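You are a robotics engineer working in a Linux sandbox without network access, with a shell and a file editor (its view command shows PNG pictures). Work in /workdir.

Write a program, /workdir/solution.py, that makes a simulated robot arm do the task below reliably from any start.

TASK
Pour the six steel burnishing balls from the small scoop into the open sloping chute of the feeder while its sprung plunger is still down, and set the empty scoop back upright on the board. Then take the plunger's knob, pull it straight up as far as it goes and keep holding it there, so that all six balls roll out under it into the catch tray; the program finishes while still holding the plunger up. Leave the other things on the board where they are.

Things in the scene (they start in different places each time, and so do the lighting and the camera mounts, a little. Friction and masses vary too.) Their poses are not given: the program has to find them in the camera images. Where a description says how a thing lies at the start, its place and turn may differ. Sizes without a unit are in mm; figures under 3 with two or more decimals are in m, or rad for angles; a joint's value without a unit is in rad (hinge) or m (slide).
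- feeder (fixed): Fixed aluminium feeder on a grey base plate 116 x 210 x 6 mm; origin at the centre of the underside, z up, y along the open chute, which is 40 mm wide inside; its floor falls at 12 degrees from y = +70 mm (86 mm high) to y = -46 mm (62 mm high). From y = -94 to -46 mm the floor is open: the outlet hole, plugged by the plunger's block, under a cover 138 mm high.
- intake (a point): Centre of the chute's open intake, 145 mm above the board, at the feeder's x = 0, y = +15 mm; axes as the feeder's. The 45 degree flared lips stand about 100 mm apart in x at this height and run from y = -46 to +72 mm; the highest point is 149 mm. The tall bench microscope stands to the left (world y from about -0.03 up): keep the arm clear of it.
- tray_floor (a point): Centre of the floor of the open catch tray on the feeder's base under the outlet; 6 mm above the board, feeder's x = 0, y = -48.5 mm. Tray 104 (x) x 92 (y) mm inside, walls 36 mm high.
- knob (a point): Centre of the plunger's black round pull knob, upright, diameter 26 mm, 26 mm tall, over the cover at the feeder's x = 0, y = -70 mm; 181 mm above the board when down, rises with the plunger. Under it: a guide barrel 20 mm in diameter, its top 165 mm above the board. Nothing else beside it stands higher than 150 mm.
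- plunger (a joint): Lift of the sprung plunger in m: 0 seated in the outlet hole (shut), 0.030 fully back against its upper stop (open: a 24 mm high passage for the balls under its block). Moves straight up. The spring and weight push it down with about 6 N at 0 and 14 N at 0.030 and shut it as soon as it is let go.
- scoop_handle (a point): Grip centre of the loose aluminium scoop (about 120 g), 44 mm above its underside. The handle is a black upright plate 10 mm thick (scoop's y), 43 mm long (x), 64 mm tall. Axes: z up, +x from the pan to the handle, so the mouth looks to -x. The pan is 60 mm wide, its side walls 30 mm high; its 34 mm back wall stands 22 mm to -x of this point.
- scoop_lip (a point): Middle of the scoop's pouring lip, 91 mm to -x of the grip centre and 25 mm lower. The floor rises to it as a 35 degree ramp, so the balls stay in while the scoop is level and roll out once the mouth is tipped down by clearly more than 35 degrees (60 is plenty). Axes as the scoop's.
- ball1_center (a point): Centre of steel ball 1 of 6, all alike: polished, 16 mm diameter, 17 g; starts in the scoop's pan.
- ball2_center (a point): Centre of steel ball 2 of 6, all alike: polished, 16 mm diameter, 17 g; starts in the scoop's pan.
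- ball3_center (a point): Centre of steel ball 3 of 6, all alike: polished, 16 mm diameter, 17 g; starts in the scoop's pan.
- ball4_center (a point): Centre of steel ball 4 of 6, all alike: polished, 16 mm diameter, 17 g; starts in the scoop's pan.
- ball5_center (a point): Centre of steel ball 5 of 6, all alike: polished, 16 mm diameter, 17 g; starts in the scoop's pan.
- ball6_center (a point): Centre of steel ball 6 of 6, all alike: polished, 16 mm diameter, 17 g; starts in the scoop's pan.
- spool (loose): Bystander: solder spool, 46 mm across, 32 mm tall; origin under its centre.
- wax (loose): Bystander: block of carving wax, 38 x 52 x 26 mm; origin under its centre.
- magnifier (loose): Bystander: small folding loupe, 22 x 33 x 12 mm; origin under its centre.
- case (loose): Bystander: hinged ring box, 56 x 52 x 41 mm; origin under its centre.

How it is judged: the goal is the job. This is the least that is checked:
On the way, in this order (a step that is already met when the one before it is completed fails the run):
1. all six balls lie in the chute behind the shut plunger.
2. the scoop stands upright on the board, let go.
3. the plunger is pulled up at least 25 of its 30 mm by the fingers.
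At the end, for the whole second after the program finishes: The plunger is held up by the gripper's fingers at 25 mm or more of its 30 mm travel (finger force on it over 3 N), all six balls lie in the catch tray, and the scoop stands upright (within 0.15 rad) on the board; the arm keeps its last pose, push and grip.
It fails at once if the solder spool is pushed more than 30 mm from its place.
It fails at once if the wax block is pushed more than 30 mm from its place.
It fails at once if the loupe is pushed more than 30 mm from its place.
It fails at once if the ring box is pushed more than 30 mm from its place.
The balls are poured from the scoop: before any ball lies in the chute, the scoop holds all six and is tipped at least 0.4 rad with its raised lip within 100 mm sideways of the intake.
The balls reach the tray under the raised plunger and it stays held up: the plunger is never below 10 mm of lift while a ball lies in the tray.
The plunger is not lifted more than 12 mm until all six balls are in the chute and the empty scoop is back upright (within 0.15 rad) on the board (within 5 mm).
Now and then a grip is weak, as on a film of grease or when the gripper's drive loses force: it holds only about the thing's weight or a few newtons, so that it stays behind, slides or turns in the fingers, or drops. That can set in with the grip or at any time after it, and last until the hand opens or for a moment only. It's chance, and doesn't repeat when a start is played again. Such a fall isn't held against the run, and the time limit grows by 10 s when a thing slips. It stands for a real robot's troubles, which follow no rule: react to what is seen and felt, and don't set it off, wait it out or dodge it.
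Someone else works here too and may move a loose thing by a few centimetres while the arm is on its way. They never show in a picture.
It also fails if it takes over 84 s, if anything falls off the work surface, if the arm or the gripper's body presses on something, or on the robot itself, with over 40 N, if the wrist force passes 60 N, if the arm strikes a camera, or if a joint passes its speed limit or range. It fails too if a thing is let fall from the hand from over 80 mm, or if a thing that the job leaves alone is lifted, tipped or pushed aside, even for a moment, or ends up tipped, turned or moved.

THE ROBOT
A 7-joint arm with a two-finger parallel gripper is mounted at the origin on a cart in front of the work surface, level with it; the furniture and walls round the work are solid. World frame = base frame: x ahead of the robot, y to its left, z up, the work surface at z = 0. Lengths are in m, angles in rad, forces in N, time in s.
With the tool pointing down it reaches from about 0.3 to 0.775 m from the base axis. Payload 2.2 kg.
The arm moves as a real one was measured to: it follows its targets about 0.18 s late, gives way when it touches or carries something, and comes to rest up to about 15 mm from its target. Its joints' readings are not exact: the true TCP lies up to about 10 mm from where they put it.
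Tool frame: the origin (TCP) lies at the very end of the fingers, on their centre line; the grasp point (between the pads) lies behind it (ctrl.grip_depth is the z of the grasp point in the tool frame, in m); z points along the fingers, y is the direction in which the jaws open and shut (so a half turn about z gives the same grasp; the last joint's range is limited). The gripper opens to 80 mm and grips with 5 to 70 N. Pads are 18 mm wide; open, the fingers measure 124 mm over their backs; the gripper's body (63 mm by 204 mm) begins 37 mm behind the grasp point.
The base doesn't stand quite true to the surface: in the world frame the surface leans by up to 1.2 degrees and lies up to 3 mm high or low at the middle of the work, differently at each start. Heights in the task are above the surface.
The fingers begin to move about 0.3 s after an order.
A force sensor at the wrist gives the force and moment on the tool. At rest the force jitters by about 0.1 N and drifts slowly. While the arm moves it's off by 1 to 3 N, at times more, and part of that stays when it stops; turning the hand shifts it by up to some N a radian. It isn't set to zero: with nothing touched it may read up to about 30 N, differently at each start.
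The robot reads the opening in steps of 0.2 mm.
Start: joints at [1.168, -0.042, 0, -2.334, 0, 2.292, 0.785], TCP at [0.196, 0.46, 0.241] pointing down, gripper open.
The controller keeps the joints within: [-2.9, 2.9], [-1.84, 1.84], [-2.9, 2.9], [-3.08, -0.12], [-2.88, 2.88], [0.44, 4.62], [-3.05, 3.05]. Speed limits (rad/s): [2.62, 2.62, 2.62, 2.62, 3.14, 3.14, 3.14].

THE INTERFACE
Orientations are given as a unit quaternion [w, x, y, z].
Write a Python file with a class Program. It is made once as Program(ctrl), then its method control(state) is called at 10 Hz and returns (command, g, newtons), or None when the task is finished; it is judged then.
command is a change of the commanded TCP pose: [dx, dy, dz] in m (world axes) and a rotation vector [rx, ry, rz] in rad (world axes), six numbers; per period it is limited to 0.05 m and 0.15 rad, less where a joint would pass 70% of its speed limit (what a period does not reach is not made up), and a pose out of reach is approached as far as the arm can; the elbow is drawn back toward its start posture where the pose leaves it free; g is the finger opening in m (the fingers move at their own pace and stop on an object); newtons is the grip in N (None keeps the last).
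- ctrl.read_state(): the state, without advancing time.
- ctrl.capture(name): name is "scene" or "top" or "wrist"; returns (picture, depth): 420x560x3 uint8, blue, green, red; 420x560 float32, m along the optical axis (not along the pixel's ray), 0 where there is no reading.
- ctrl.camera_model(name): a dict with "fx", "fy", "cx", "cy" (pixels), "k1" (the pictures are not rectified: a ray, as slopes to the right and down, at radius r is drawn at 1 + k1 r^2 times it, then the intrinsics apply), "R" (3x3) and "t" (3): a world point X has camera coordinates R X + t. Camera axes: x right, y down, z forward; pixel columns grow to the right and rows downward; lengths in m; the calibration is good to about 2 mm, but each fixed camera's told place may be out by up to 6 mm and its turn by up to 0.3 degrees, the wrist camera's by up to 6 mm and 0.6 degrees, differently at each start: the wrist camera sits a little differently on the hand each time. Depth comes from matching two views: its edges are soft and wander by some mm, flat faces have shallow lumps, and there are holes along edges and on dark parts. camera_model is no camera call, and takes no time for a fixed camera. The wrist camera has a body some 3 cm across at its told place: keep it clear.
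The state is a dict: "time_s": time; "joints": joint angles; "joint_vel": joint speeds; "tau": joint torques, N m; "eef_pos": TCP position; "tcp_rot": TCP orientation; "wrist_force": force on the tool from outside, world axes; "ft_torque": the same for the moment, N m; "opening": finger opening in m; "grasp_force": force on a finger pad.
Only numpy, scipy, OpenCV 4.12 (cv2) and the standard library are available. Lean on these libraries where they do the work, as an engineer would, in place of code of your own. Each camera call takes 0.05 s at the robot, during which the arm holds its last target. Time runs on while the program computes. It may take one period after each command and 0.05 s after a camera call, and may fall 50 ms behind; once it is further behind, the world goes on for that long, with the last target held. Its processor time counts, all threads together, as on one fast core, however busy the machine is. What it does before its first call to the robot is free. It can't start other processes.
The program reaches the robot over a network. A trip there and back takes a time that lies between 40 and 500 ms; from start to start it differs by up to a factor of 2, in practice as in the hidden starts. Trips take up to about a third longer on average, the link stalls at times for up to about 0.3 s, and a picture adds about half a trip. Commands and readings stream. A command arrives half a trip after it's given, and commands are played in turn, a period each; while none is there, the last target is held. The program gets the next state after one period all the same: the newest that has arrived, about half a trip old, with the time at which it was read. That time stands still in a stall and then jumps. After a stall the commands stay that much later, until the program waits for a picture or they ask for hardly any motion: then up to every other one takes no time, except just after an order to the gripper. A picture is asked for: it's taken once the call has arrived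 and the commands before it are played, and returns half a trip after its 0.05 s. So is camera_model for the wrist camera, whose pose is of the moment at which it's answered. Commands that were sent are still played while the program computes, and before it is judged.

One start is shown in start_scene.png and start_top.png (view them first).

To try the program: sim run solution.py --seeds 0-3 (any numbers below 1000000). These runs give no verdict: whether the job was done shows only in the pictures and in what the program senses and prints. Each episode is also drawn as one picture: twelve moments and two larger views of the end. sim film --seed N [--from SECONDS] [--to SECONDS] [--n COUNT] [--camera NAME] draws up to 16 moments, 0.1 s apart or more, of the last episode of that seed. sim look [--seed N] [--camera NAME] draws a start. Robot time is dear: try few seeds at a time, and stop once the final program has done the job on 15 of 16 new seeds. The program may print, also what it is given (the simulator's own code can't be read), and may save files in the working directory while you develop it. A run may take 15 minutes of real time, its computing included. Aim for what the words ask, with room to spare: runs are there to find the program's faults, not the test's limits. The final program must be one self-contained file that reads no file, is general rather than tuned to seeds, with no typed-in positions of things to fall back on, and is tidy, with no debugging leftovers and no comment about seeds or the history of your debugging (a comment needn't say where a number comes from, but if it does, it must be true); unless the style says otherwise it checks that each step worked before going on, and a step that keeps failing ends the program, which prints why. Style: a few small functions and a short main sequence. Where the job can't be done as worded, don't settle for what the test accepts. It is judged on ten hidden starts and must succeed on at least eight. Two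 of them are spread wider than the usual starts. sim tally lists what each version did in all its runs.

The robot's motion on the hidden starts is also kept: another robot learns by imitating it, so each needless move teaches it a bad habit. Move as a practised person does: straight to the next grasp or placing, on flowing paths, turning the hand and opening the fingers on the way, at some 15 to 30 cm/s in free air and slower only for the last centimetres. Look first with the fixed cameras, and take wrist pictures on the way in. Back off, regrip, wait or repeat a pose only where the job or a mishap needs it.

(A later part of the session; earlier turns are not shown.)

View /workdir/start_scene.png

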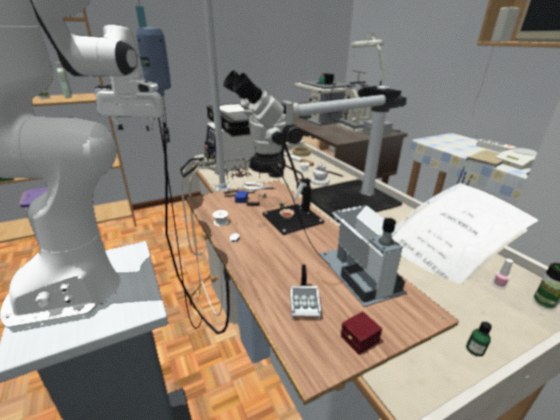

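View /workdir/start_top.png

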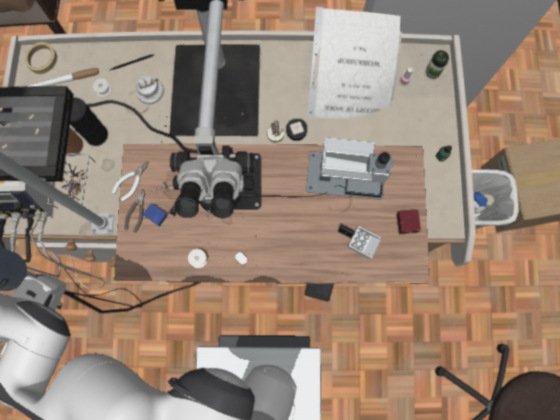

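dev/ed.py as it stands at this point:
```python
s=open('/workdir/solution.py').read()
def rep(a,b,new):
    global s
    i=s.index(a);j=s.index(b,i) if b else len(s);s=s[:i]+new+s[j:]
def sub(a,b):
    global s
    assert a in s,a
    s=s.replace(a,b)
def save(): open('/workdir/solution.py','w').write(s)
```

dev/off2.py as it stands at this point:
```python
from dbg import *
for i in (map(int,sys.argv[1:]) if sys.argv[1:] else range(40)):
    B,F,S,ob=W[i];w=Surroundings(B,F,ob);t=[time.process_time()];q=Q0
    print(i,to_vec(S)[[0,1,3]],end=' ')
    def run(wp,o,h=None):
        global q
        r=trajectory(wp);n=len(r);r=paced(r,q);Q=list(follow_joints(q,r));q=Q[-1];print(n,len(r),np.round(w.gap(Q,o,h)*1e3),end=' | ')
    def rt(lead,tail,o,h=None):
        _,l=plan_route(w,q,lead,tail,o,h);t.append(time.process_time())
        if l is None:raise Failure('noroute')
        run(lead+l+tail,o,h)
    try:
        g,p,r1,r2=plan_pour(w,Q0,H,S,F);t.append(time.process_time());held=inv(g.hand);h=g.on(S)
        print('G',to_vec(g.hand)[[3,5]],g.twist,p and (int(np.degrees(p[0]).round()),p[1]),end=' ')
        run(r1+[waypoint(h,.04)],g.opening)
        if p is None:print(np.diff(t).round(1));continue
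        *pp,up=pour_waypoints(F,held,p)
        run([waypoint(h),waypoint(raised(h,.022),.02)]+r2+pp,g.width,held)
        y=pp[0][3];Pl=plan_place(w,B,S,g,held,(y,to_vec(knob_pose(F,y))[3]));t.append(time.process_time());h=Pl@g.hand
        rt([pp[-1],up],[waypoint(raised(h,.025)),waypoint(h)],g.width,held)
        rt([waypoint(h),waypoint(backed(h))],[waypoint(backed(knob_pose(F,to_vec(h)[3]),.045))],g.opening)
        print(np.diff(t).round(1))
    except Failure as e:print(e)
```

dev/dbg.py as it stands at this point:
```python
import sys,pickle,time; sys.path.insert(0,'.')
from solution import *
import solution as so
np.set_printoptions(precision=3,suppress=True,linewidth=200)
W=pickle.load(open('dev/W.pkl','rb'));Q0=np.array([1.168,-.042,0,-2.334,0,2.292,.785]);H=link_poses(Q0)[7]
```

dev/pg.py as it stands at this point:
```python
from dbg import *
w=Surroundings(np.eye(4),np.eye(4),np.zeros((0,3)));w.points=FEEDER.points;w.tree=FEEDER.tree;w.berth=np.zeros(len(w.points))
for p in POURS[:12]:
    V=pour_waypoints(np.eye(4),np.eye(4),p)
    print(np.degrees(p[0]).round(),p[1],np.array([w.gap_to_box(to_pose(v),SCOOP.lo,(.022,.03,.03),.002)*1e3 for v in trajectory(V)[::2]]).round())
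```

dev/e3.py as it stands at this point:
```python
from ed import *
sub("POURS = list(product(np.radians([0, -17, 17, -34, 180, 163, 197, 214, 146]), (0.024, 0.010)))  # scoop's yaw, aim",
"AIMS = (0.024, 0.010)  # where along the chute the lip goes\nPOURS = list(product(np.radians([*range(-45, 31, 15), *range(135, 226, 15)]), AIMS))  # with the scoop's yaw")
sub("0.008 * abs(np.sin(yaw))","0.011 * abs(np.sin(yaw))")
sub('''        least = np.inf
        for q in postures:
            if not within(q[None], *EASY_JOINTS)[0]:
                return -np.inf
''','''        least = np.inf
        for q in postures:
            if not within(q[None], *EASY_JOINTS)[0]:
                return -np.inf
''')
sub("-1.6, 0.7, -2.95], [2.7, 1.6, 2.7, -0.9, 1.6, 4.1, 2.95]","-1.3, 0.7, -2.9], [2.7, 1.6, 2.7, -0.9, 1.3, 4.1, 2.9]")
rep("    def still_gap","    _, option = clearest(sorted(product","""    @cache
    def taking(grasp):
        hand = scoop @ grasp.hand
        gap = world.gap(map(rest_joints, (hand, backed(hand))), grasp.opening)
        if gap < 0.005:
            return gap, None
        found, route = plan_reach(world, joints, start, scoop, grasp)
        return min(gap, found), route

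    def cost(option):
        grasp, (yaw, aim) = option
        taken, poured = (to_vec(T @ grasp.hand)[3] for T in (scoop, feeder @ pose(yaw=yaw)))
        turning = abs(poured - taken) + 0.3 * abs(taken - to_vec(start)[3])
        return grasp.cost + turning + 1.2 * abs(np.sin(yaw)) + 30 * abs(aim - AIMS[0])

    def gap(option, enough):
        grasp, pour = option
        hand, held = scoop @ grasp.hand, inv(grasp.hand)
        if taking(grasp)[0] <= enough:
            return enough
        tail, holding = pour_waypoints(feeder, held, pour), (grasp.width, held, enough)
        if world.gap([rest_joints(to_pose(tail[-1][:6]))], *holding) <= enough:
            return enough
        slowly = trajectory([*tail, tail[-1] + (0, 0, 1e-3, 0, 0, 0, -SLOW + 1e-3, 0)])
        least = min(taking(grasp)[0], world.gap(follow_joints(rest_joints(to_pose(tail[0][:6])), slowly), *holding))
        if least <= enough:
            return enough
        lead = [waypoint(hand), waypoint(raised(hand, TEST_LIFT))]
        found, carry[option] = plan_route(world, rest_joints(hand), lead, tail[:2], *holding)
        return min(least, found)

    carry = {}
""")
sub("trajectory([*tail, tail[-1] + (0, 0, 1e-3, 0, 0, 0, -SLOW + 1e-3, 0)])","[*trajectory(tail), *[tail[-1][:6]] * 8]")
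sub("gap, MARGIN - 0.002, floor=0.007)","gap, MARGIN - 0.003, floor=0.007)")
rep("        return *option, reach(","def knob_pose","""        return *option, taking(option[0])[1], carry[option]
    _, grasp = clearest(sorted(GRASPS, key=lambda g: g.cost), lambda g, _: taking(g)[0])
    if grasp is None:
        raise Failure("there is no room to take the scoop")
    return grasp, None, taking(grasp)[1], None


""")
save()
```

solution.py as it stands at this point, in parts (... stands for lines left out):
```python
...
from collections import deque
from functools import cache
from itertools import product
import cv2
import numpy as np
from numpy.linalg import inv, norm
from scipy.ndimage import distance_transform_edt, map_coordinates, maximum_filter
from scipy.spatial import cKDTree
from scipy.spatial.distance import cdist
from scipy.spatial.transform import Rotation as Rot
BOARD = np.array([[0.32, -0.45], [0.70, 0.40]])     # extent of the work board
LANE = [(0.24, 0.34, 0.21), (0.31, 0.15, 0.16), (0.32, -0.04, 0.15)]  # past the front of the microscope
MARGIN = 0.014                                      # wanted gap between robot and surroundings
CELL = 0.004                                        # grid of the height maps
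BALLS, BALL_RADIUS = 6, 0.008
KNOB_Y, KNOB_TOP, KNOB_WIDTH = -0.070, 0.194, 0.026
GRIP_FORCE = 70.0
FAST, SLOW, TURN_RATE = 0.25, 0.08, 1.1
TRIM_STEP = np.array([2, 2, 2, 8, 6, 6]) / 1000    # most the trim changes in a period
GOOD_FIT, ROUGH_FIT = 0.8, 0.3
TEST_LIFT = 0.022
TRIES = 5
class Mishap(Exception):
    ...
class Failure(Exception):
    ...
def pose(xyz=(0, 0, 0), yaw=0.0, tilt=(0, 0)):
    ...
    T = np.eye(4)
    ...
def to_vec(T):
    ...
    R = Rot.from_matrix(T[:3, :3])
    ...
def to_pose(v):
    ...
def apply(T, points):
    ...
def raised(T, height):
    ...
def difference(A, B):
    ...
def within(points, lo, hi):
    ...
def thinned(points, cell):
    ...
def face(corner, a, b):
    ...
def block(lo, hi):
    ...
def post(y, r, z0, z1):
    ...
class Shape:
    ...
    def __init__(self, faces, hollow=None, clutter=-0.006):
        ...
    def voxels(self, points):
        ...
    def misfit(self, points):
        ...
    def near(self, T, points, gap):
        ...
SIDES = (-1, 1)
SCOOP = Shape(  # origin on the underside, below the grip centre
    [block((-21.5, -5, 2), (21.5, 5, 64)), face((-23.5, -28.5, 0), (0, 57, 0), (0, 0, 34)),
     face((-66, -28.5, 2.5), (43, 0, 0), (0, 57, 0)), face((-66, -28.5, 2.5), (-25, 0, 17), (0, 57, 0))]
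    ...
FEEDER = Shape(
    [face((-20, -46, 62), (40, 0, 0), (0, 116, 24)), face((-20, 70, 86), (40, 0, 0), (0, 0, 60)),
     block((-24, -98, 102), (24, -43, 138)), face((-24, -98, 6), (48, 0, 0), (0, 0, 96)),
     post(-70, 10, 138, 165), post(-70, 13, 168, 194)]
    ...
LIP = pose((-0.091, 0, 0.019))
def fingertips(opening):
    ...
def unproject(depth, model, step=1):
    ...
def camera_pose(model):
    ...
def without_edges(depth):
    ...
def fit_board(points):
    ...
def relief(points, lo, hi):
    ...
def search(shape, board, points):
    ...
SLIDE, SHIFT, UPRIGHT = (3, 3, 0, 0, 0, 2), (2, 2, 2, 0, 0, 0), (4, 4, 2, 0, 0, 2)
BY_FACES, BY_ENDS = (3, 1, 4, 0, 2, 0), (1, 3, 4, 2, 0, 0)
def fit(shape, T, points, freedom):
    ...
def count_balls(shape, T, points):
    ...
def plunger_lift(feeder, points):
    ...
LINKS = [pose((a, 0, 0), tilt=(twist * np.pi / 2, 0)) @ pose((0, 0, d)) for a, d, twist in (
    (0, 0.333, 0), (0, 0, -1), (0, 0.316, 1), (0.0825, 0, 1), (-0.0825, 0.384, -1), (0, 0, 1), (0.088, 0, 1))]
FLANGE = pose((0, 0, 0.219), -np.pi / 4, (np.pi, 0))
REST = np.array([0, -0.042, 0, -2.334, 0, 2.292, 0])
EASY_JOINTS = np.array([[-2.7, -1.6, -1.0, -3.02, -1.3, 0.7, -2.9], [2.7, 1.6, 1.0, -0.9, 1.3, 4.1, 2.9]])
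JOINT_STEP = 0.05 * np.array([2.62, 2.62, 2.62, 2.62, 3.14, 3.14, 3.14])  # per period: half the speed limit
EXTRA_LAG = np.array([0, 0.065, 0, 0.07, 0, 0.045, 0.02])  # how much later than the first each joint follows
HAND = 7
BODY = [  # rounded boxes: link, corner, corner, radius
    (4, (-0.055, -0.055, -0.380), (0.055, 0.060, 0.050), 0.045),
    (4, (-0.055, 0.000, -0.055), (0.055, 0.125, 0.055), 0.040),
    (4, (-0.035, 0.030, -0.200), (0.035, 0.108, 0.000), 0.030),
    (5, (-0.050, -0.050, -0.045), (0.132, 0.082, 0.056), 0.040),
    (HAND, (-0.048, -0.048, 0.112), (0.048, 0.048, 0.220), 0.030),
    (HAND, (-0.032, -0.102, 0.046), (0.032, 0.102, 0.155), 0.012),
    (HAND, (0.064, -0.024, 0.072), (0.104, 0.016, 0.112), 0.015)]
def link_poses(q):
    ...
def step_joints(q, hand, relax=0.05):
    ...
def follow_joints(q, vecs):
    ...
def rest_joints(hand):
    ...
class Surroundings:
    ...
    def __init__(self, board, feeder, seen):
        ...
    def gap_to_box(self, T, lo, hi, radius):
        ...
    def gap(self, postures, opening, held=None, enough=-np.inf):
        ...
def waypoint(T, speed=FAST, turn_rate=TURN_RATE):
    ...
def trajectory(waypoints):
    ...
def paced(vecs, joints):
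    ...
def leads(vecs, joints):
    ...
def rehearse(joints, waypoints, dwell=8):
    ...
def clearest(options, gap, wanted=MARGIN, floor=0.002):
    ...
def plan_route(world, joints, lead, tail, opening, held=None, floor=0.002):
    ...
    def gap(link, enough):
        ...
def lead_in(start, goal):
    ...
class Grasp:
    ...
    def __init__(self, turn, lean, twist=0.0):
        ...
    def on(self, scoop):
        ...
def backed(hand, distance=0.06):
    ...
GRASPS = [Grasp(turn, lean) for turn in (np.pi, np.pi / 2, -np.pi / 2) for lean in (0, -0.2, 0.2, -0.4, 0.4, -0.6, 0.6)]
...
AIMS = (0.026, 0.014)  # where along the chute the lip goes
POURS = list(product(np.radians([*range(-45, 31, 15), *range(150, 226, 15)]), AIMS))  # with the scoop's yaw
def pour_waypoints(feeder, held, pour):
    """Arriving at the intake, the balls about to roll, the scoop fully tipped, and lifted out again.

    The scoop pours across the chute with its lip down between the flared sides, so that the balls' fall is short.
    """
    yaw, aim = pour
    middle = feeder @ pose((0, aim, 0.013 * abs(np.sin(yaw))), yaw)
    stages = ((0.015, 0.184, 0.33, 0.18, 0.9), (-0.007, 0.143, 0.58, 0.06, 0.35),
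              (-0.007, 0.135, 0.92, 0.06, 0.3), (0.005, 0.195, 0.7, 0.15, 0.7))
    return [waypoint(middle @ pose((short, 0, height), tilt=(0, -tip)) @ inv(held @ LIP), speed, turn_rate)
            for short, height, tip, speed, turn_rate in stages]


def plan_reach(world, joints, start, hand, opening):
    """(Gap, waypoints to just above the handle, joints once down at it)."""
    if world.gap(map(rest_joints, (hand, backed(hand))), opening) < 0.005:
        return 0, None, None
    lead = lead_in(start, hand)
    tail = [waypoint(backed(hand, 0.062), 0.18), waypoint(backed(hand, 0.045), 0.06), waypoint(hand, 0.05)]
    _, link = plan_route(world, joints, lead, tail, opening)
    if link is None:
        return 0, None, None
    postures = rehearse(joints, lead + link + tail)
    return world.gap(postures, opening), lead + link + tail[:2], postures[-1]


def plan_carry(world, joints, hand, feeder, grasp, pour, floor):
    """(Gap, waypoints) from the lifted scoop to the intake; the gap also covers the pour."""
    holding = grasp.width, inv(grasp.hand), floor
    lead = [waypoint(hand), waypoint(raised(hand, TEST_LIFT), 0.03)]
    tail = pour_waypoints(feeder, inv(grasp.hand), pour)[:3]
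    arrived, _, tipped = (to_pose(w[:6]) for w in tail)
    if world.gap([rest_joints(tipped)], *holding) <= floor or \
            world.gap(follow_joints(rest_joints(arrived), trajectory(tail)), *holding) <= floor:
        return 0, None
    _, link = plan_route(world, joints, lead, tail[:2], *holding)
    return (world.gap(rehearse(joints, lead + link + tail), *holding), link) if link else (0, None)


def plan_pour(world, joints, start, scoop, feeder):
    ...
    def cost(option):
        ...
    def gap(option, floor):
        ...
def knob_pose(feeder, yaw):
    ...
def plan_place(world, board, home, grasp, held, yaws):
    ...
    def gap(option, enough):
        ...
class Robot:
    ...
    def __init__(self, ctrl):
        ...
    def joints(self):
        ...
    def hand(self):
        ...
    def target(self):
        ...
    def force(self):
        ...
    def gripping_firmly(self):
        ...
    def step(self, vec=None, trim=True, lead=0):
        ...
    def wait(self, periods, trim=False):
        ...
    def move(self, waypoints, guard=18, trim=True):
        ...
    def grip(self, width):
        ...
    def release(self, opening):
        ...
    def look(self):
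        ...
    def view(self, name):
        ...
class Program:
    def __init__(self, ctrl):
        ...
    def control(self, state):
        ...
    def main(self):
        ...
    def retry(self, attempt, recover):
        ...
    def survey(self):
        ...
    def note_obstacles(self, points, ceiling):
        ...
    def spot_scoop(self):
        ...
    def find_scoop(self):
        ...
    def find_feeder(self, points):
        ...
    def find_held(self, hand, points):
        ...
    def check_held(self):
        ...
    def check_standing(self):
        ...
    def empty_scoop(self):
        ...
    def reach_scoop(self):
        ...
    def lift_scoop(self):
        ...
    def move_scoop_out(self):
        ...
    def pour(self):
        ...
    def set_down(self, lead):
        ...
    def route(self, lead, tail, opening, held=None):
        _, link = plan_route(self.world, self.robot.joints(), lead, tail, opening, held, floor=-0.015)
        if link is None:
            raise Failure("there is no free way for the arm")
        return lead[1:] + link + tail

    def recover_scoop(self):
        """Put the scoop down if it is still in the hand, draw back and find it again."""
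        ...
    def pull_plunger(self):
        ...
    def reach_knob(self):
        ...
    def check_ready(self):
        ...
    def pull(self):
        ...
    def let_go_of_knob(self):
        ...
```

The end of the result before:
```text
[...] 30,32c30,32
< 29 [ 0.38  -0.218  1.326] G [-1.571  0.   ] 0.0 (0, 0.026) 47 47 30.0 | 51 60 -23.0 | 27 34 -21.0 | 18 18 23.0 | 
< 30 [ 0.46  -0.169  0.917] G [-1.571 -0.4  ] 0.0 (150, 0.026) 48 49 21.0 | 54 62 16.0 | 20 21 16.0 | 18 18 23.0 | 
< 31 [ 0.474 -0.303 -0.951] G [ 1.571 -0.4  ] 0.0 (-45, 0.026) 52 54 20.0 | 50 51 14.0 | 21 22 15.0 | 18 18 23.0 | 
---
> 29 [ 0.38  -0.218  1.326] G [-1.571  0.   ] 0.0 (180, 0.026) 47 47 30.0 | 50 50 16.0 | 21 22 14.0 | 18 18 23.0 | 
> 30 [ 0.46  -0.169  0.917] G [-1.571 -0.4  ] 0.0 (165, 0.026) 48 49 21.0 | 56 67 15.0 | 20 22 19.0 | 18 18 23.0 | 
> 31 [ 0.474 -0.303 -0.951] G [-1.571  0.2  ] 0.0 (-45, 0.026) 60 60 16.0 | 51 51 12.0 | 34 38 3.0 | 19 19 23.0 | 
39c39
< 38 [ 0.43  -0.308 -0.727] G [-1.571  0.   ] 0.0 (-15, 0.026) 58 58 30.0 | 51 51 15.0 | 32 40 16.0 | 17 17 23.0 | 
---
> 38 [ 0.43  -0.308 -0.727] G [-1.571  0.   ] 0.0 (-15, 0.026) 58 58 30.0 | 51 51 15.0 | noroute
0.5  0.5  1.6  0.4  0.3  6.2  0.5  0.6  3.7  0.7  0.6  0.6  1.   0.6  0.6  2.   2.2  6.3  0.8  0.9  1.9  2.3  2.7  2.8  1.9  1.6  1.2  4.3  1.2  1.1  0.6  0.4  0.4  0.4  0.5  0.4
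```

```bash
cd /workdir && export OMP_NUM_THREADS=1 OPENBLAS_NUM_THREADS=1 && sed -i 's/EASY_JOINTS = .*/EASY_JOINTS = np.array([[-2.7, -1.6, -1.6, -3.02, -1.6, 0.7, -2.9], [2.7, 1.6, 1.6, -0.9, 1.6, 4.1, 2.9]])/' solution.py && cat > dev/e14.py <<'E'
from ed import *
sub('''    return (world.gap(rehearse(joints, lead + link + tail), *holding), link) if link else (0, None)
''','''    if link is None:
        return 0, None
    postures = rehearse(joints, lead + link + tail)
    if abs(np.diff(postures[-len(trajectory(tail)):], axis=0)).max() > 0.09:  # the wrist is nearly singular
        return 0, None
    return world.gap(postures, *holding), link
''')
save()
E
(cd dev; python3 e14.py); python3 dev/off2.py > dev/o4.txt; sed 's/\[[0-9. ]*\]$//' dev/o4.txt > /tmp/b; diff /tmp/a /tmp/b; grep -o '\[[0-9. ]*\]$' dev/o4.txt | cut -c2-5 | tr '\n' ' '
```

```bash
cd /workdir && export OMP_NUM_THREADS=1 OPENBLAS_NUM_THREADS=1 && bash dev/go.sh 2,6,7; sim tally | tail -12
```

```text
8c8
< 7 [ 0.449 -0.205  0.237] G [1.571 0.   ] 0.0 (0, 0.026) 48 48 20.0 | 50 51 16.0 | 23 28 13.0 | 18 18 18.0 | 
---
> 7 [ 0.449 -0.205  0.237] G [1.571 0.   ] 0.0 (15, 0.026) 48 48 20.0 | 50 50 17.0 | 23 24 14.0 | 17 17 14.0 | 
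15c15
< 14 [ 0.497 -0.224  1.321] G [1.571 0.   ] 0.0 (0, 0.026) 50 52 28.0 | 49 50 16.0 | 23 26 21.0 | 17 17 19.0 | 
---
> 14 [ 0.497 -0.224  1.321] G [1.571 0.   ] 0.0 (30, 0.026) 50 52 28.0 | 50 50 15.0 | 22 22 17.0 | 20 20 14.0 | 
20c20
< 19 [ 0.443 -0.084 -1.456] G [1.571 0.   ] 0.0 (-15, 0.026) 47 47 11.0 | 51 51 10.0 | 25 31 0.0 | 19 19 5.0 | 
---
> 19 [ 0.443 -0.084 -1.456] G [1.571 0.   ] 0.0 (-15, 0.014) 47 47 11.0 | 51 51 10.0 | noroute
30c30
< 29 [ 0.38  -0.218  1.326] G [-1.571  0.   ] 0.0 (0, 0.026) 47 47 30.0 | 51 60 -23.0 | 27 34 -21.0 | 18 18 23.0 | 
---
> 29 [ 0.38  -0.218  1.326] G [-1.571  0.   ] 0.0 (180, 0.026) 47 47 30.0 | 50 50 16.0 | 21 22 14.0 | 18 18 23.0 | 
32c32
< 31 [ 0.474 -0.303 -0.951] G [ 1.571 -0.4  ] 0.0 (-45, 0.026) 52 54 20.0 | 50 51 14.0 | 21 22 15.0 | 18 18 23.0 | 
---
> 31 [ 0.474 -0.303 -0.951] G [-1.571  0.2  ] 0.0 (-45, 0.026) 60 60 16.0 | 51 51 12.0 | 34 38 16.0 | 19 19 23.0 | 
0.5  0.5  2.2  0.8  0.6  6.6  0.3  0.4  0.4  0.3  0.3  0.4  1.   0.4] 0.5  0.3  0.3  1.3  2.4  7.2  1.3  3.   1.6  1.7  1.6  3.1  5.6  2.2  1.7  4.   0.7  0.7  0.5  0.5  0.6  0.6  0.5  1.   0.5
```

```text
seed 2: ran (36.66 s, 2.52 s of it while the program computed)
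  peaks (forces smoothed over 0.04 s; joint_speed as a share of its limit): {'wrist_N': 25.18, 'joint_speed': 0.47}
  printed:
    0 __init__ fing 0.80 [-4 -1 -1  0  0  0]
    0.0 survey F 0.74 [-14   1   0   0  -1  59]
    0.0 survey S 0.76 [-7  1  0 -1 -2 82]
    6.9 find_scoop S 0.99 [  7  -9   5   0   0 -23]
    9.4 find_held S 0.95 [  0  -1  -6 -30  36   0]
    15.2 find_scoop S 0.98 [ 8  8  1  0 -1 32]
    18.0 find_held S 0.99 [ 1  0 -5  1  3  0]
    20.3 find_held S 0.98 [ 1  0  0 -4 -2 -1]
    20.3 find_feeder F 0.94 [-1 -9  1  0 -1 35]
    22.9 find_held S 1.00 [ 0  0  0 -2 -1 -2]
       balls 0
    27.1 check_standing S 0.99 [-6  3  1  0  0  3]
    29.8 find_feeder F 0.89 [ -4   1  -1   0   1 -39]
       balls 5
    At 29.8 s: only 5 balls are seen in the chute.
    30.4 find_feeder F 0.90 [ 1  0  0  0  0 -1]
       balls 6
    35.2 find_feeder F 0.95 [-1  0  1  0  0  6]
       lift 0.0299
       balls 0
    Done: the balls have left the chute and the plunger is held up.
    tag 312 grasp [-1.6  0. ] (np.float64(0.5235987755982988), 0.026) F [ 0.605 -0.267]
seed 6: ran (25.25 s, 1.53 s of it while the program computed)
  peaks (forces smoothed over 0.04 s; joint_speed as a share of its limit): {'wrist_N': 20.54, 'joint_speed': 0.45}
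  printed:
    0 __init__ fing 0.81 [ 1 -2  3  0  0  0]
    0.0 survey F 0.74 [-11   1   0   2  -1 155]
    0.0 survey S 0.69 [ -1  -3   0   1   0 117]
    5.3 find_scoop S 1.00 [ 6 -1 -1  0  0 -9]
    7.8 find_held S 0.95 [  1  -1  -2 -10   0   0]
    10.2 find_held S 0.98 [ 0  0  0 -1 -1  0]
    10.2 find_feeder F 0.95 [ 4 -6  1  0  0 33]
    12.7 find_held S 0.95 [ 0  0  0 -2 -4  0]
       balls 0
    16.9 check_standing S 0.88 [ -1   0   0   0   0 -16]
    19.5 find_feeder F 0.88 [ -3   0  -1   0   0 -13]
       balls 6
    23.8 find_feeder F 0.96 [0 0 2 0 0 9]
       lift 0.0298
       balls 0
    Done: the balls have left the chute and the plunger is held up.
    tag 4284 grasp [3.1 0. ] (np.float64(-0.5235987755982988), 0.026) F [ 0.616 -0.26 ]
seed 7: ran (24.74 s, 1.28 s of it while the program computed)
  peaks (forces smoothed over 0.04 s; joint_speed as a share of its limit): {'wrist_N': 19.46, 'joint_speed': 0.53}
  printed:
    0 __init__ fing 0.81 [1 2 0 0 0 0]
    0.0 survey F 0.70 [-13  -1   0  -1  -1  69]
    0.0 survey S 0.79 [-4  1  0  0  0 22]
    5.2 find_scoop S 0.99 [11 -5  5  0  0  1]
    7.7 find_held S 0.99 [  2   1  -2 -17  -4   0]
    10.0 find_held S 1.00 [-1  0  0  3 -1  1]
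    10.0 find_feeder F 0.94 [ 1  0  2 -1 -1 55]
    12.5 find_held S 1.00 [ 0  0  0  0  0 -1]
       balls 0
    16.4 check_standing S 0.99 [ -4  -1   0   0   0 -28]
    19.1 find_feeder F 0.88 [-3 -3 -1  0  0 -5]
       balls 6
    23.4 find_feeder F 0.95 [0 0 1 0 0 4]
       lift 0.0306
       balls 0
    Done: the balls have left the chute and the plunger is held up.
    tag 2263 grasp [1.6 0. ] (np.float64(-0.2617993877991494), 0.026) F [ 0.591 -0.319]
seed 2 drawn, picture: /workdir/pics/film_54_2.png
seed 6 drawn, picture: /workdir/pics/film_54_6.png
seed 7 drawn, picture: /workdir/pics/film_54_7.png
3 run
version 1, dev/cap.py: 8 runs, on seeds 0-7; peak wrist force 0 N, highest fall 0 mm, largest shift of a thing to be left alone 0 mm
version 2, dev/cap.py: 32 runs, on seeds 8-39; peak wrist force 0 N, highest fall 0 mm, largest shift of a thing to be left alone 0 mm
version 3, dev/x.py: 1 runs, on seeds 1; peak wrist force 40 N, highest fall 16 mm, largest shift of a thing to be left alone 0 mm
version 4, dev/d.py: 2 runs, on seeds 0-1; peak wrist force 24 N, highest fall 86 mm, largest shift of a thing to be left alone 0 mm
version 5, dev/d.py: 4 runs, on seeds 2-5; peak wrist force 21 N, highest fall 52 mm, largest shift of a thing to be left alone 0 mm
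version 6, dev/d.py: 4 runs, on seeds 2,4-6; peak wrist force 24 N, highest fall 80 mm, largest shift of a thing to be left alone 0 mm
version 7, dev/d.py: 3 runs, on seeds 2,6-7; peak wrist force 25 N, highest fall 81 mm, largest shift of a thing to be left alone 0 mm
The program as it stands hasn't run.
```

```bash
cd /workdir && export OMP_NUM_THREADS=1 OPENBLAS_NUM_THREADS=1 && cat > dev/lip.py <<'E'
from dbg import *
for tag in sys.argv[1:]:
    log,pics,R,models,mount=pickle.load(open(f'dev/r{tag}.pkl','rb'))
    sc=apply(camera_pose(models['scene']),unproject(pics[1][1][1],models['scene']));B=fit_board(sc);F=fit(FEEDER,search(FEEDER,B,sc),sc,SLIDE)[0]
    def wp(k):
        n,(im,dep),st=pics[k];hand=link_poses(st['joints']-.08*st['joint_vel'])[7];P=apply(mount,unproject(without_edges(dep),models['wrist'],2));y=st['opening']/2
        return hand,apply(hand,P[~within(np.c_[P[:,0],abs(P[:,1]),P[:,2]],(-.016,y-.002,-.004),(.016,y+.03,.06))])
    ks=[k for k,p in enumerate(pics) if p[0]=='wrist' and p[2]['eef_pos'][2]>.13 and p[2]['grasp_force']>5 and abs(p[2]['opening']-.026)>.004]
    St=[r[1] for r in R if r[0]=='S'][0];h1,P1=wp(ks[1]);held=inv(h1)@St;h0,P0=wp(ks[0])
    F,q=fit(FEEDER,F,P0[~SCOOP.near(h0@held,P0,.005)],UPRIGHT);F1,q1=fit(FEEDER,F,P1[~SCOOP.near(St,P1,.005)],UPRIGHT);print(tag,q,q1,difference(F1,F)*1e3)
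    for st,ref,trim,op in log:
        if pics[ks[0]][2]['time_s']-.5<st['time_s']<pics[ks[1]][2]['time_s']+1.5:
            L=inv(F)@link_poses(st['joints'])[7]@held@LIP;Lr=inv(F)@to_pose(ref)@held@LIP
            print(f"{st['time_s']:.1f}",(L[:3,3]*1e3).round(),f'{np.arcsin(L[2,0]):.2f}',(Lr[:3,3]*1e3).round(),f'{np.arcsin(Lr[2,0]):.2f}',(st['wrist_force']-log[0][0]['wrist_force']).round(1))
E
python3 dev/lip.py 312 4284 2263; sim film --seed 7 --from 10.5 --to 13 --n 12 --camera wrist
```

```text
312 0.890795631825273 0.9501525940996948 [ -8.715   0.312  -1.815   0.269   0.776 -42.475]
19.8 [-42.  13. 223.] 0.25 [ 10.  41. 190.] 0.33 [-1.7 -0.3 -1.5]
19.9 [-29.  18. 212.] 0.26 [ 13.  42. 189.] 0.33 [-2.6  0.2 -2.7]
20.0 [-15.  25. 199.] 0.28 [ 13.  41. 188.] 0.34 [-1.7 -0.1 -2.5]
20.5 [  8.  37. 183.] 0.30 [ 11.  40. 185.] 0.35 [-1.6  0.2 -2.5]
20.6 [  9.  37. 184.] 0.31 [  9.  38. 181.] 0.38 [-1.5  0.1 -2.5]
20.7 [  9.  37. 184.] 0.31 [  7.  35. 176.] 0.41 [-1.9  0.5 -2.9]
20.8 [ 11.  38. 183.] 0.32 [  4.  33. 171.] 0.44 [-1.4  0.4 -2.3]
20.9 [ 13.  39. 180.] 0.34 [  2.  30. 166.] 0.47 [-1.5  0.3 -2.1]
21.0 [ 14.  38. 174.] 0.37 [ -0.  28. 162.] 0.50 [-1.   0.1 -2.3]
21.1 [ 13.  35. 166.] 0.41 [ -3.  25. 157.] 0.53 [-1.2  0.5 -2.6]
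21.2 [ 12.  32. 160.] 0.44 [ -5.  23. 153.] 0.56 [-1.8  0.2 -3. ]
21.3 [ 10.  29. 156.] 0.47 [ -6.  22. 150.] 0.59 [-3.   0.9 -0.5]
21.4 [  7.  26. 155.] 0.50 [ -7.  21. 148.] 0.62 [-1.8  0.3 -2.6]
21.5 [  3.  24. 153.] 0.54 [ -7.  21. 147.] 0.65 [-1.7 -0.  -2.9]
21.6 [  1.  23. 151.] 0.57 [ -7.  21. 146.] 0.68 [-2.2 -0.3 -3.3]
21.7 [ -1.  22. 150.] 0.60 [ -7.  21. 145.] 0.71 [-2.  -0.3 -3.1]
21.8 [ -3.  22. 150.] 0.63 [ -7.  21. 144.] 0.74 [-1.9 -0.2 -2.7]
21.9 [ -4.  23. 151.] 0.66 [ -7.  21. 144.] 0.77 [-1.2 -0.6 -2. ]
22.0 [ -5.  24. 151.] 0.69 [ -7.  21. 143.] 0.80 [-1.6 -0.3 -2.1]
22.1 [ -6.  24. 151.] 0.72 [ -7.  21. 142.] 0.83 [-1.2 -0.1 -1.6]
22.2 [ -7.  24. 150.] 0.75 [ -7.  21. 142.] 0.86 [-1.5  0.1 -1.7]
22.3 [ -7.  24. 148.] 0.78 [ -7.  21. 142.] 0.89 [-1.8 -0.  -1.8]
22.4 [ -8.  23. 147.] 0.81 [ -6.  21. 141.] 0.91 [-1.3 -0.1 -1.9]
22.5 [ -8.  22. 145.] 0.83 [ -6.  21. 141.] 0.92 [-1.7  0.2 -2.1]
22.6 [ -8.  21. 143.] 0.86 [ -6.  21. 141.] 0.92 [-1.5 -0.2 -2.3]
22.7 [ -8.  20. 141.] 0.88 [ -6.  22. 144.] 0.91 [-1.7  0.3 -2.3]
23.3 [ -7.  18. 142.] 0.91 [ -5.  22. 152.] 0.88 [-1.7  0.2 -2.2]
23.4 [ -7.  18. 142.] 0.91 [ -3.  24. 164.] 0.84 [-1.6  0.4 -2.6]
23.5 [ -6.  18. 145.] 0.91 [ -0.  25. 179.] 0.78 [-1.8 -0.1 -2.8]
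23.6 [ -5.  18. 151.] 0.91 [ -3.  25. 194.] 0.72 [-1.8 -0.2 -3.3]
23.7 [ -5.  19. 161.] 0.88 [-11.  23. 209.] 0.67 [-2.1 -0.3 -3.5]
23.8 [ -2.  22. 178.] 0.83 [-26.  19. 224.] 0.61 [-1.3 -0.3 -2.2]
23.9 [ -1.  27. 194.] 0.79 [-43.  13. 238.] 0.56 [-0.6 -0.4 -1.9]
24.0 [ -5.  33. 210.] 0.74 [-58.   8. 245.] 0.51 [-0.9 -0.2 -2. ]
24.1 [-17.  34. 225.] 0.68 [-72.   3. 242.] 0.46 [-0.5  0.4 -2. ]
24.2 [-33.  29. 238.] 0.62 [-84.  -2. 229.] 0.41 [-1.2  0.3 -1.6]
24.2 [-48.  22. 246.] 0.57 [-95.  -6. 212.] 0.37 [-1.9 -0.5 -0.5]
4284 0.9511323003575686 0.9151047409040793 [-1.211  6.086  2.619 -0.03   0.01  -2.74 ]
9.8 [-32.  59. 213.] 0.29 [  6.  27. 191.] 0.33 [-2.7 -0.9 -1.7]
9.8 [-26.  54. 207.] 0.30 [  9.  25. 189.] 0.34 [-1.9 -1.  -1.8]
9.9 [-11.  41. 192.] 0.31 [ 10.  25. 189.] 0.34 [-2.4 -1.3 -3.4]
10.1 [ -4.  34. 185.] 0.32 [  9.  25. 188.] 0.34 [-2.4 -1.2 -2.9]
10.4 [  3.  27. 184.] 0.33 [  8.  25. 185.] 0.36 [-2.9 -1.  -2.3]
10.5 [  3.  27. 184.] 0.33 [  6.  26. 180.] 0.39 [-2.7 -0.7 -2.4]
10.5 [  3.  27. 184.] 0.33 [  4.  27. 175.] 0.42 [-2.7 -0.7 -2.4]
10.7 [  7.  27. 184.] 0.35 [  2.  27. 169.] 0.46 [-2.3 -1.2 -2.3]
10.8 [  9.  26. 181.] 0.36 [ -0.  28. 164.] 0.49 [-2.4 -1.3 -2.2]
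10.9 [ 11.  26. 176.] 0.38 [ -2.  29. 158.] 0.53 [-2.2 -1.3 -1.8]
11.0 [ 12.  27. 169.] 0.41 [ -4.  29. 153.] 0.56 [-2.2 -1.1 -2.4]
11.1 [ 12.  28. 162.] 0.45 [ -5.  30. 150.] 0.59 [-2.5 -1.2 -2.5]
11.2 [ 11.  29. 157.] 0.48 [ -6.  30. 148.] 0.62 [-1.9 -1.6 -2.8]
11.3 [  9.  30. 154.] 0.51 [ -6.  30. 147.] 0.65 [-3.2 -1.2 -0.5]
11.4 [  6.  29. 152.] 0.55 [ -6.  30. 146.] 0.68 [-2.4 -1.  -2.6]
11.5 [  2.  28. 150.] 0.58 [ -6.  30. 145.] 0.71 [-2.2 -1.3 -2.9]
11.6 [ -1.  27. 149.] 0.61 [ -6.  30. 144.] 0.74 [-2.3 -1.5 -2.9]
11.7 [ -4.  26. 148.] 0.64 [ -6.  30. 144.] 0.77 [-1.7 -1.4 -2.7]
11.8 [ -6.  26. 149.] 0.66 [ -6.  30. 143.] 0.80 [-1.9 -1.5 -2.1]
11.9 [ -8.  26. 149.] 0.69 [ -6.  30. 143.] 0.83 [-2.3 -1.6 -1.7]
12.0 [ -9.  26. 148.] 0.72 [ -6.  30. 142.] 0.86 [-1.8 -2.  -2. ]
12.1 [-11.  27. 147.] 0.74 [ -6.  30. 142.] 0.89 [-2.  -1.7 -2.1]
12.2 [-14.  29. 147.] 0.77 [ -6.  30. 142.] 0.91 [-1.9 -1.5 -1.8]
12.2 [-15.  29. 147.] 0.78 [ -6.  30. 141.] 0.92 [-1.9 -1.4 -1.9]
12.4 [-17.  31. 147.] 0.82 [ -6.  30. 141.] 0.92 [-2.1 -1.3 -1.9]
12.5 [-16.  32. 147.] 0.85 [ -5.  29. 144.] 0.91 [-1.8 -1.5 -2.3]
13.0 [ -8.  35. 149.] 0.90 [ -4.  29. 152.] 0.88 [-1.7 -1.8 -2.7]
13.2 [ -8.  35. 150.] 0.90 [ -2.  28. 164.] 0.84 [-1.9 -1.4 -3.1]
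13.2 [ -6.  34. 152.] 0.91 [  0.  26. 179.] 0.78 [-2.  -1.4 -2.9]
13.3 [ -2.  33. 159.] 0.89 [ -3.  28. 195.] 0.73 [-2.5 -1.6 -3.4]
13.4 [  2.  31. 170.] 0.85 [-13.  34. 212.] 0.67 [-2.2 -1.5 -3.4]
13.6 [  3.  29. 184.] 0.80 [-31.  44. 228.] 0.60 [-1.3 -0.9 -2.8]
13.6 [ -1.  27. 199.] 0.74 [-51.  57. 240.] 0.54 [-0.5 -1.8 -2.5]
13.8 [-13.  30. 218.] 0.68 [-69.  68. 242.] 0.49 [-0.5 -2.2 -1.5]
13.8 [-29.  39. 234.] 0.61 [-85.  78. 234.] 0.44 [-1.4 -1.8 -1.3]
13.9 [-46.  50. 247.] 0.55 [-99.  87. 219.] 0.40 [-1.9 -1.4 -0.3]
14.0 [-62.  60. 250.] 0.49 [-112.   96.  201.] 0.35 [-2.  -1.6  0.5]
14.2 [-80.  73. 241.] 0.44 [-125.  104.  184.] 0.31 [-2.3 -0.5  1.1]
2263 0.8972746331236897 0.9289805269186713 [-1.706 -4.992  1.487 -0.294 -0.482 30.185]
9.5 [-41.  26. 210.] 0.27 [ 10.  17. 187.] 0.32 [-0.7  0.3 -1.5]
9.6 [-26.  23. 199.] 0.28 [ 14.  16. 185.] 0.33 [-0.7  0.7 -1.8]
9.7 [-13.  20. 189.] 0.30 [ 15.  16. 185.] 0.33 [ 0.2 -0.1 -2.5]
9.8 [ -3.  18. 182.] 0.30 [ 14.  16. 184.] 0.34 [ 0.1 -0.3 -2.4]
10.1 [  6.  16. 180.] 0.31 [ 12.  17. 181.] 0.35 [-0.3  0.3 -2.1]
10.2 [  7.  16. 180.] 0.32 [ 10.  18. 177.] 0.38 [-0.5  0.4 -2.5]
10.3 [  9.  15. 180.] 0.33 [  7.  18. 171.] 0.42 [-0.4  0.1 -1.9]
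10.4 [ 12.  14. 178.] 0.35 [  4.  19. 166.] 0.45 [ 0.1 -0.1 -1. ]
10.5 [ 15.  13. 171.] 0.38 [  1.  20. 160.] 0.48 [-0.1 -0.6 -1.1]
10.6 [ 15.  14. 163.] 0.42 [ -2.  21. 155.] 0.52 [-0.8 -0.2 -1.4]
10.7 [ 14.  16. 156.] 0.45 [ -4.  22. 150.] 0.55 [-3.4 -0.2  5.4]
10.8 [ 12.  17. 155.] 0.49 [ -6.  22. 147.] 0.58 [-0.4  0.  -0.3]
10.9 [  8.  20. 152.] 0.52 [ -7.  23. 145.] 0.61 [-0.8  0.3 -1. ]
11.0 [  4.  22. 149.] 0.55 [ -7.  23. 143.] 0.64 [-0.3  0.2 -1.5]
11.1 [  1.  23. 146.] 0.57 [ -7.  23. 143.] 0.67 [-0.9  0.4 -2.4]
11.2 [ -2.  25. 144.] 0.60 [ -8.  23. 142.] 0.70 [-1.2  0.3 -1.9]
11.3 [ -4.  25. 144.] 0.63 [ -8.  23. 141.] 0.73 [-0.7 -0.  -1.6]
11.4 [ -4.  26. 144.] 0.63 [ -8.  23. 140.] 0.76 [-0.9  0.5 -1.9]
11.4 [ -4.  26. 144.] 0.63 [ -7.  23. 140.] 0.79 [-0.9  0.5 -1.9]
11.6 [ -8.  26. 142.] 0.70 [ -7.  23. 139.] 0.82 [-1.3  0.5 -0.7]
11.7 [-10.  25. 141.] 0.71 [ -7.  23. 138.] 0.85 [-1.2 -0.2 -1.1]
11.8 [-10.  26. 142.] 0.72 [ -7.  23. 138.] 0.88 [-0.5 -0.2 -1.3]
11.9 [-11.  27. 143.] 0.74 [ -7.  23. 138.] 0.90 [-0.2  0.1 -0.7]
12.0 [-13.  29. 144.] 0.77 [ -7.  23. 138.] 0.92 [-1.1  0.6 -1. ]
12.1 [-15.  29. 144.] 0.80 [ -7.  23. 138.] 0.92 [-1.1  0.7 -0.6]
12.2 [-16.  27. 144.] 0.83 [ -6.  23. 141.] 0.91 [-1.   0.8 -0.9]
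12.9 [-11.  19. 146.] 0.90 [ -5.  22. 148.] 0.88 [-1.1  0.7 -1. ]
13.0 [-10.  19. 147.] 0.90 [ -3.  22. 160.] 0.84 [-1.5  0.9 -1.6]
13.1 [ -8.  20. 150.] 0.90 [ -0.  21. 175.] 0.78 [-1.7  0.7 -1.4]
13.2 [ -6.  19. 155.] 0.89 [ -3.  22. 191.] 0.72 [-2.2  0.9 -1.8]
13.3 [ -2.  18. 167.] 0.85 [-14.  24. 207.] 0.66 [-1.   0.2 -1.9]
13.4 [  0.  19. 181.] 0.79 [-33.  27. 224.] 0.60 [-0.6 -1.2 -1.2]
13.5 [ -2.  22. 196.] 0.74 [-55.  31. 237.] 0.54 [ 0.2 -0.4 -1.5]
13.6 [-12.  28. 214.] 0.67 [-75.  33. 239.] 0.48 [ 0.1 -0.3 -1.2]
13.7 [-29.  32. 230.] 0.60 [-92.  35. 231.] 0.44 [-0.2 -0.5 -0.9]
13.8 [-49.  34. 243.] 0.54 [-108.   36.  216.] 0.39 [-0.4 -0.   0.7]
13.9 [-69.  35. 248.] 0.48 [-122.   36.  198.] 0.35 [-1.4  0.4  0.8]
14.0 [-87.  37. 240.] 0.43 [-136.   37.  181.] 0.30 [-0.7  0.2  0.6]
picture: /workdir/pics/part_1_7.png
```

```bash
cd /workdir && export OMP_NUM_THREADS=1 OPENBLAS_NUM_THREADS=1 && cat > dev/e15.py <<'E'
from ed import *
sub("0.013 * abs(np.sin(yaw))","0.011 * abs(np.sin(yaw))")
sub('''((0.015, 0.184, 0.33, 0.18, 0.9), (-0.007, 0.143, 0.58, 0.06, 0.35),
              (-0.007, 0.135, 0.92, 0.06, 0.3), (0.005, 0.195, 0.7, 0.15, 0.7))''','''((0.000, 0.184, 0.35, 0.18, 0.9), (-0.014, 0.140, 0.58, 0.06, 0.35),
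              (-0.011, 0.135, 0.92, 0.06, 0.3), (0.005, 0.195, 0.7, 0.15, 0.7))''')
save()
E
(cd dev; python3 e15.py); python3 dev/pg.py; cat > dev/go.sh <<'E'
cd /workdir; for s in $*; do cat solution.py dev/wrap.py > dev/d.py; echo "# $s $RANDOM" >> dev/d.py; sim run dev/d.py --seeds $s | grep -v "^1 run"; sim tally | grep '^version' | tail -1; done
E
bash dev/go.sh 8 9 10
```

View /workdir/pics/film_54_2.png

```text
-45.0 0.026 [27. 26. 20. 14. 10.  9.  9.  9.  8. 10. 23. 36. 38.]
-45.0 0.014 [18. 18. 18. 14. 10.  9.  9.  9.  8. 10. 21. 26. 28.]
-30.0 0.026 [33. 27. 19. 12. 10. 10. 10.  9.  9. 11. 25. 39. 44.]
-30.0 0.014 [31. 27. 19. 12. 10. 10. 10. 10. 10. 12. 25. 32. 33.]
-15.0 0.026 [29. 22. 16. 12. 10. 11. 10. 10. 10. 11. 20. 40. 44.]
-15.0 0.014 [32. 26. 18. 12. 10. 12. 13. 13. 12. 13. 27. 40. 40.]
0.0 0.026 [25. 19. 14. 13. 11. 13. 14. 14. 14. 14. 15. 33. 46.]
0.0 0.014 [31. 26. 18. 13. 11. 13. 15. 16. 15. 17. 27. 42. 43.]
15.0 0.026 [27. 20. 14. 10.  9.  9. 10. 10. 10. 11. 15. 34. 41.]
15.0 0.014 [32. 26. 18. 12. 10. 12. 12. 13. 12. 13. 26. 40. 44.]
30.0 0.026 [29. 23. 16. 10.  7.  8.  8.  9.  9. 10. 17. 36. 44.]
30.0 0.014 [33. 27. 19. 13. 11. 10. 10. 10. 10. 13. 25. 40. 44.]
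seed 8: ran (23.92 s, 1.16 s of it while the program computed)
  peaks (forces smoothed over 0.04 s; joint_speed as a share of its limit): {'wrist_N': 20.04, 'joint_speed': 0.44}
  printed:
    0 __init__ fing 0.81 [-1  2  0  0  0  0]
    0.0 survey F 0.73 [ -6   5   0   0   0 102]
    0.0 survey S 0.66 [ 0 -2  0  0  0 52]
    5.3 find_scoop S 0.98 [  3  -2   4   0   0 -23]
    7.8 find_held S 0.97 [ 0 -2  0 -6  3  0]
    9.6 find_held S 0.93 [ 0  0  0  0 -1  0]
    9.6 find_feeder F 0.93 [ 7  0  0  0  0 34]
    12.2 find_held S 0.93 [ 0 -1  0 -3  7  0]
       balls 0
    15.8 check_standing S 0.94 [ 2 -1  0  0  0 19]
    18.4 find_feeder F 0.87 [-3 -2  0  0  0 -2]
       balls 6
    22.5 find_feeder F 0.96 [-1  0  2  0  0 -6]
       lift 0.0299
       balls 0
    Done: the balls have left the chute and the plunger is held up.
    tag 145 grasp [3.1 0. ] (np.float64(3.4033920413889427), 0.026) F [ 0.584 -0.205]
seed 8 drawn, picture: /workdir/pics/film_55_8.png
version 8, dev/d.py: 1 runs, on seeds 8; peak wrist force 20 N, highest fall 38 mm, largest shift of a thing to be left alone 0 mm
seed 9: ran (30.87 s, 2.12 s of it while the program computed)
  peaks (forces smoothed over 0.04 s; joint_speed as a share of its limit): {'wrist_N': 23.89, 'joint_speed': 0.56}
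  printed:
    0 __init__ fing 0.81 [ 1 -3  0  0  0  0]
    0.0 survey F 0.76 [-16   3   0   1   0  99]
    0.0 survey S 0.66 [-14  -8   0   2   1 187]
    5.5 find_scoop S 0.95 [  18    3    5   -1   -1 -133]
    6.9 find_scoop S 0.89 [ 0 -3  0  0  0 36]
    9.6 find_held S 1.00 [ -2   0 -11 -14 -43   0]
    At 9.6 s: the grip on the scoop is weak.
    11.1 find_scoop S 0.83 [-1 -4  0  0  0 15]
    13.3 find_held S 0.99 [  1  -1  -2 -15 -46   0]
    15.1 find_held S 1.00 [ 0  0  0  0 -3  0]
    15.1 find_feeder F 0.96 [18  1  1  0  0 41]
    18.1 find_held S 0.99 [ 0  0  0 -1  4  0]
       balls 0
    22.4 check_standing S 0.92 [ 0  2  2  0  0 21]
    25.1 find_feeder F 0.89 [-5 -1  1  0  0 -7]
       balls 6
    29.4 find_feeder F 0.96 [ 0  0  2  0  0 -6]
       lift 0.0299
       balls 0
    Done: the balls have left the chute and the plunger is held up.
    tag 4238 grasp [ 3.1 -0.2] (np.float64(3.141592653589793), 0.026) F [ 0.623 -0.241]
seed 9 drawn, picture: /workdir/pics/film_56_9.png
version 9, dev/d.py: 1 runs, on seeds 9; peak wrist force 24 N, highest fall 35 mm, largest shift of a thing to be left alone 0 mm
seed 10: ran (28.72 s, 1.0 s of it while the program computed)
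  peaks (forces smoothed over 0.04 s; joint_speed as a share of its limit): {'wrist_N': 24.25, 'joint_speed': 0.57}
  printed:
    0 __init__ fing 0.78 [-4  3 -3  0  0  0]
    0.0 survey F 0.73 [-8  2  0  1 -1 71]
    0.0 survey S 0.78 [-4 -4  0  0  0 44]
    5.4 find_scoop S 1.00 [  8  -7   0  -1   1 -56]
    8.2 find_held S 0.99 [ -4   7 -14  18  19   0]
    At 8.2 s: the grip on the scoop is weak.
    9.5 find_scoop S 0.98 [  3   2  -1   0   0 -18]
    11.5 find_held S 1.00 [  0   2   1 -10 -11   0]
    14.0 find_held S 1.00 [0 0 0 4 2 1]
    14.0 find_feeder F 0.86 [ 0  1  1  0  0 37]
    16.4 find_held S 1.00 [0 0 0 0 0 0]
       balls 0
    20.4 check_standing S 0.96 [ -5  -2   0   0   0 -14]
    22.8 find_feeder F 0.90 [ -4  -2   0   0   0 -11]
       balls 6
    27.3 find_feeder F 0.96 [0 0 1 0 0 4]
       lift 0.0299
       balls 0
    Done: the balls have left the chute and the plunger is held up.
    tag 2688 grasp [1.6 0. ] (np.float64(0.5235987755982988), 0.026) F [ 0.6   -0.194]
seed 10 drawn, picture: /workdir/pics/film_57_10.png
version 10, dev/d.py: 1 runs, on seeds 10; peak wrist force 24 N, highest fall 67 mm, largest shift of a thing to be left alone 0 mm
```

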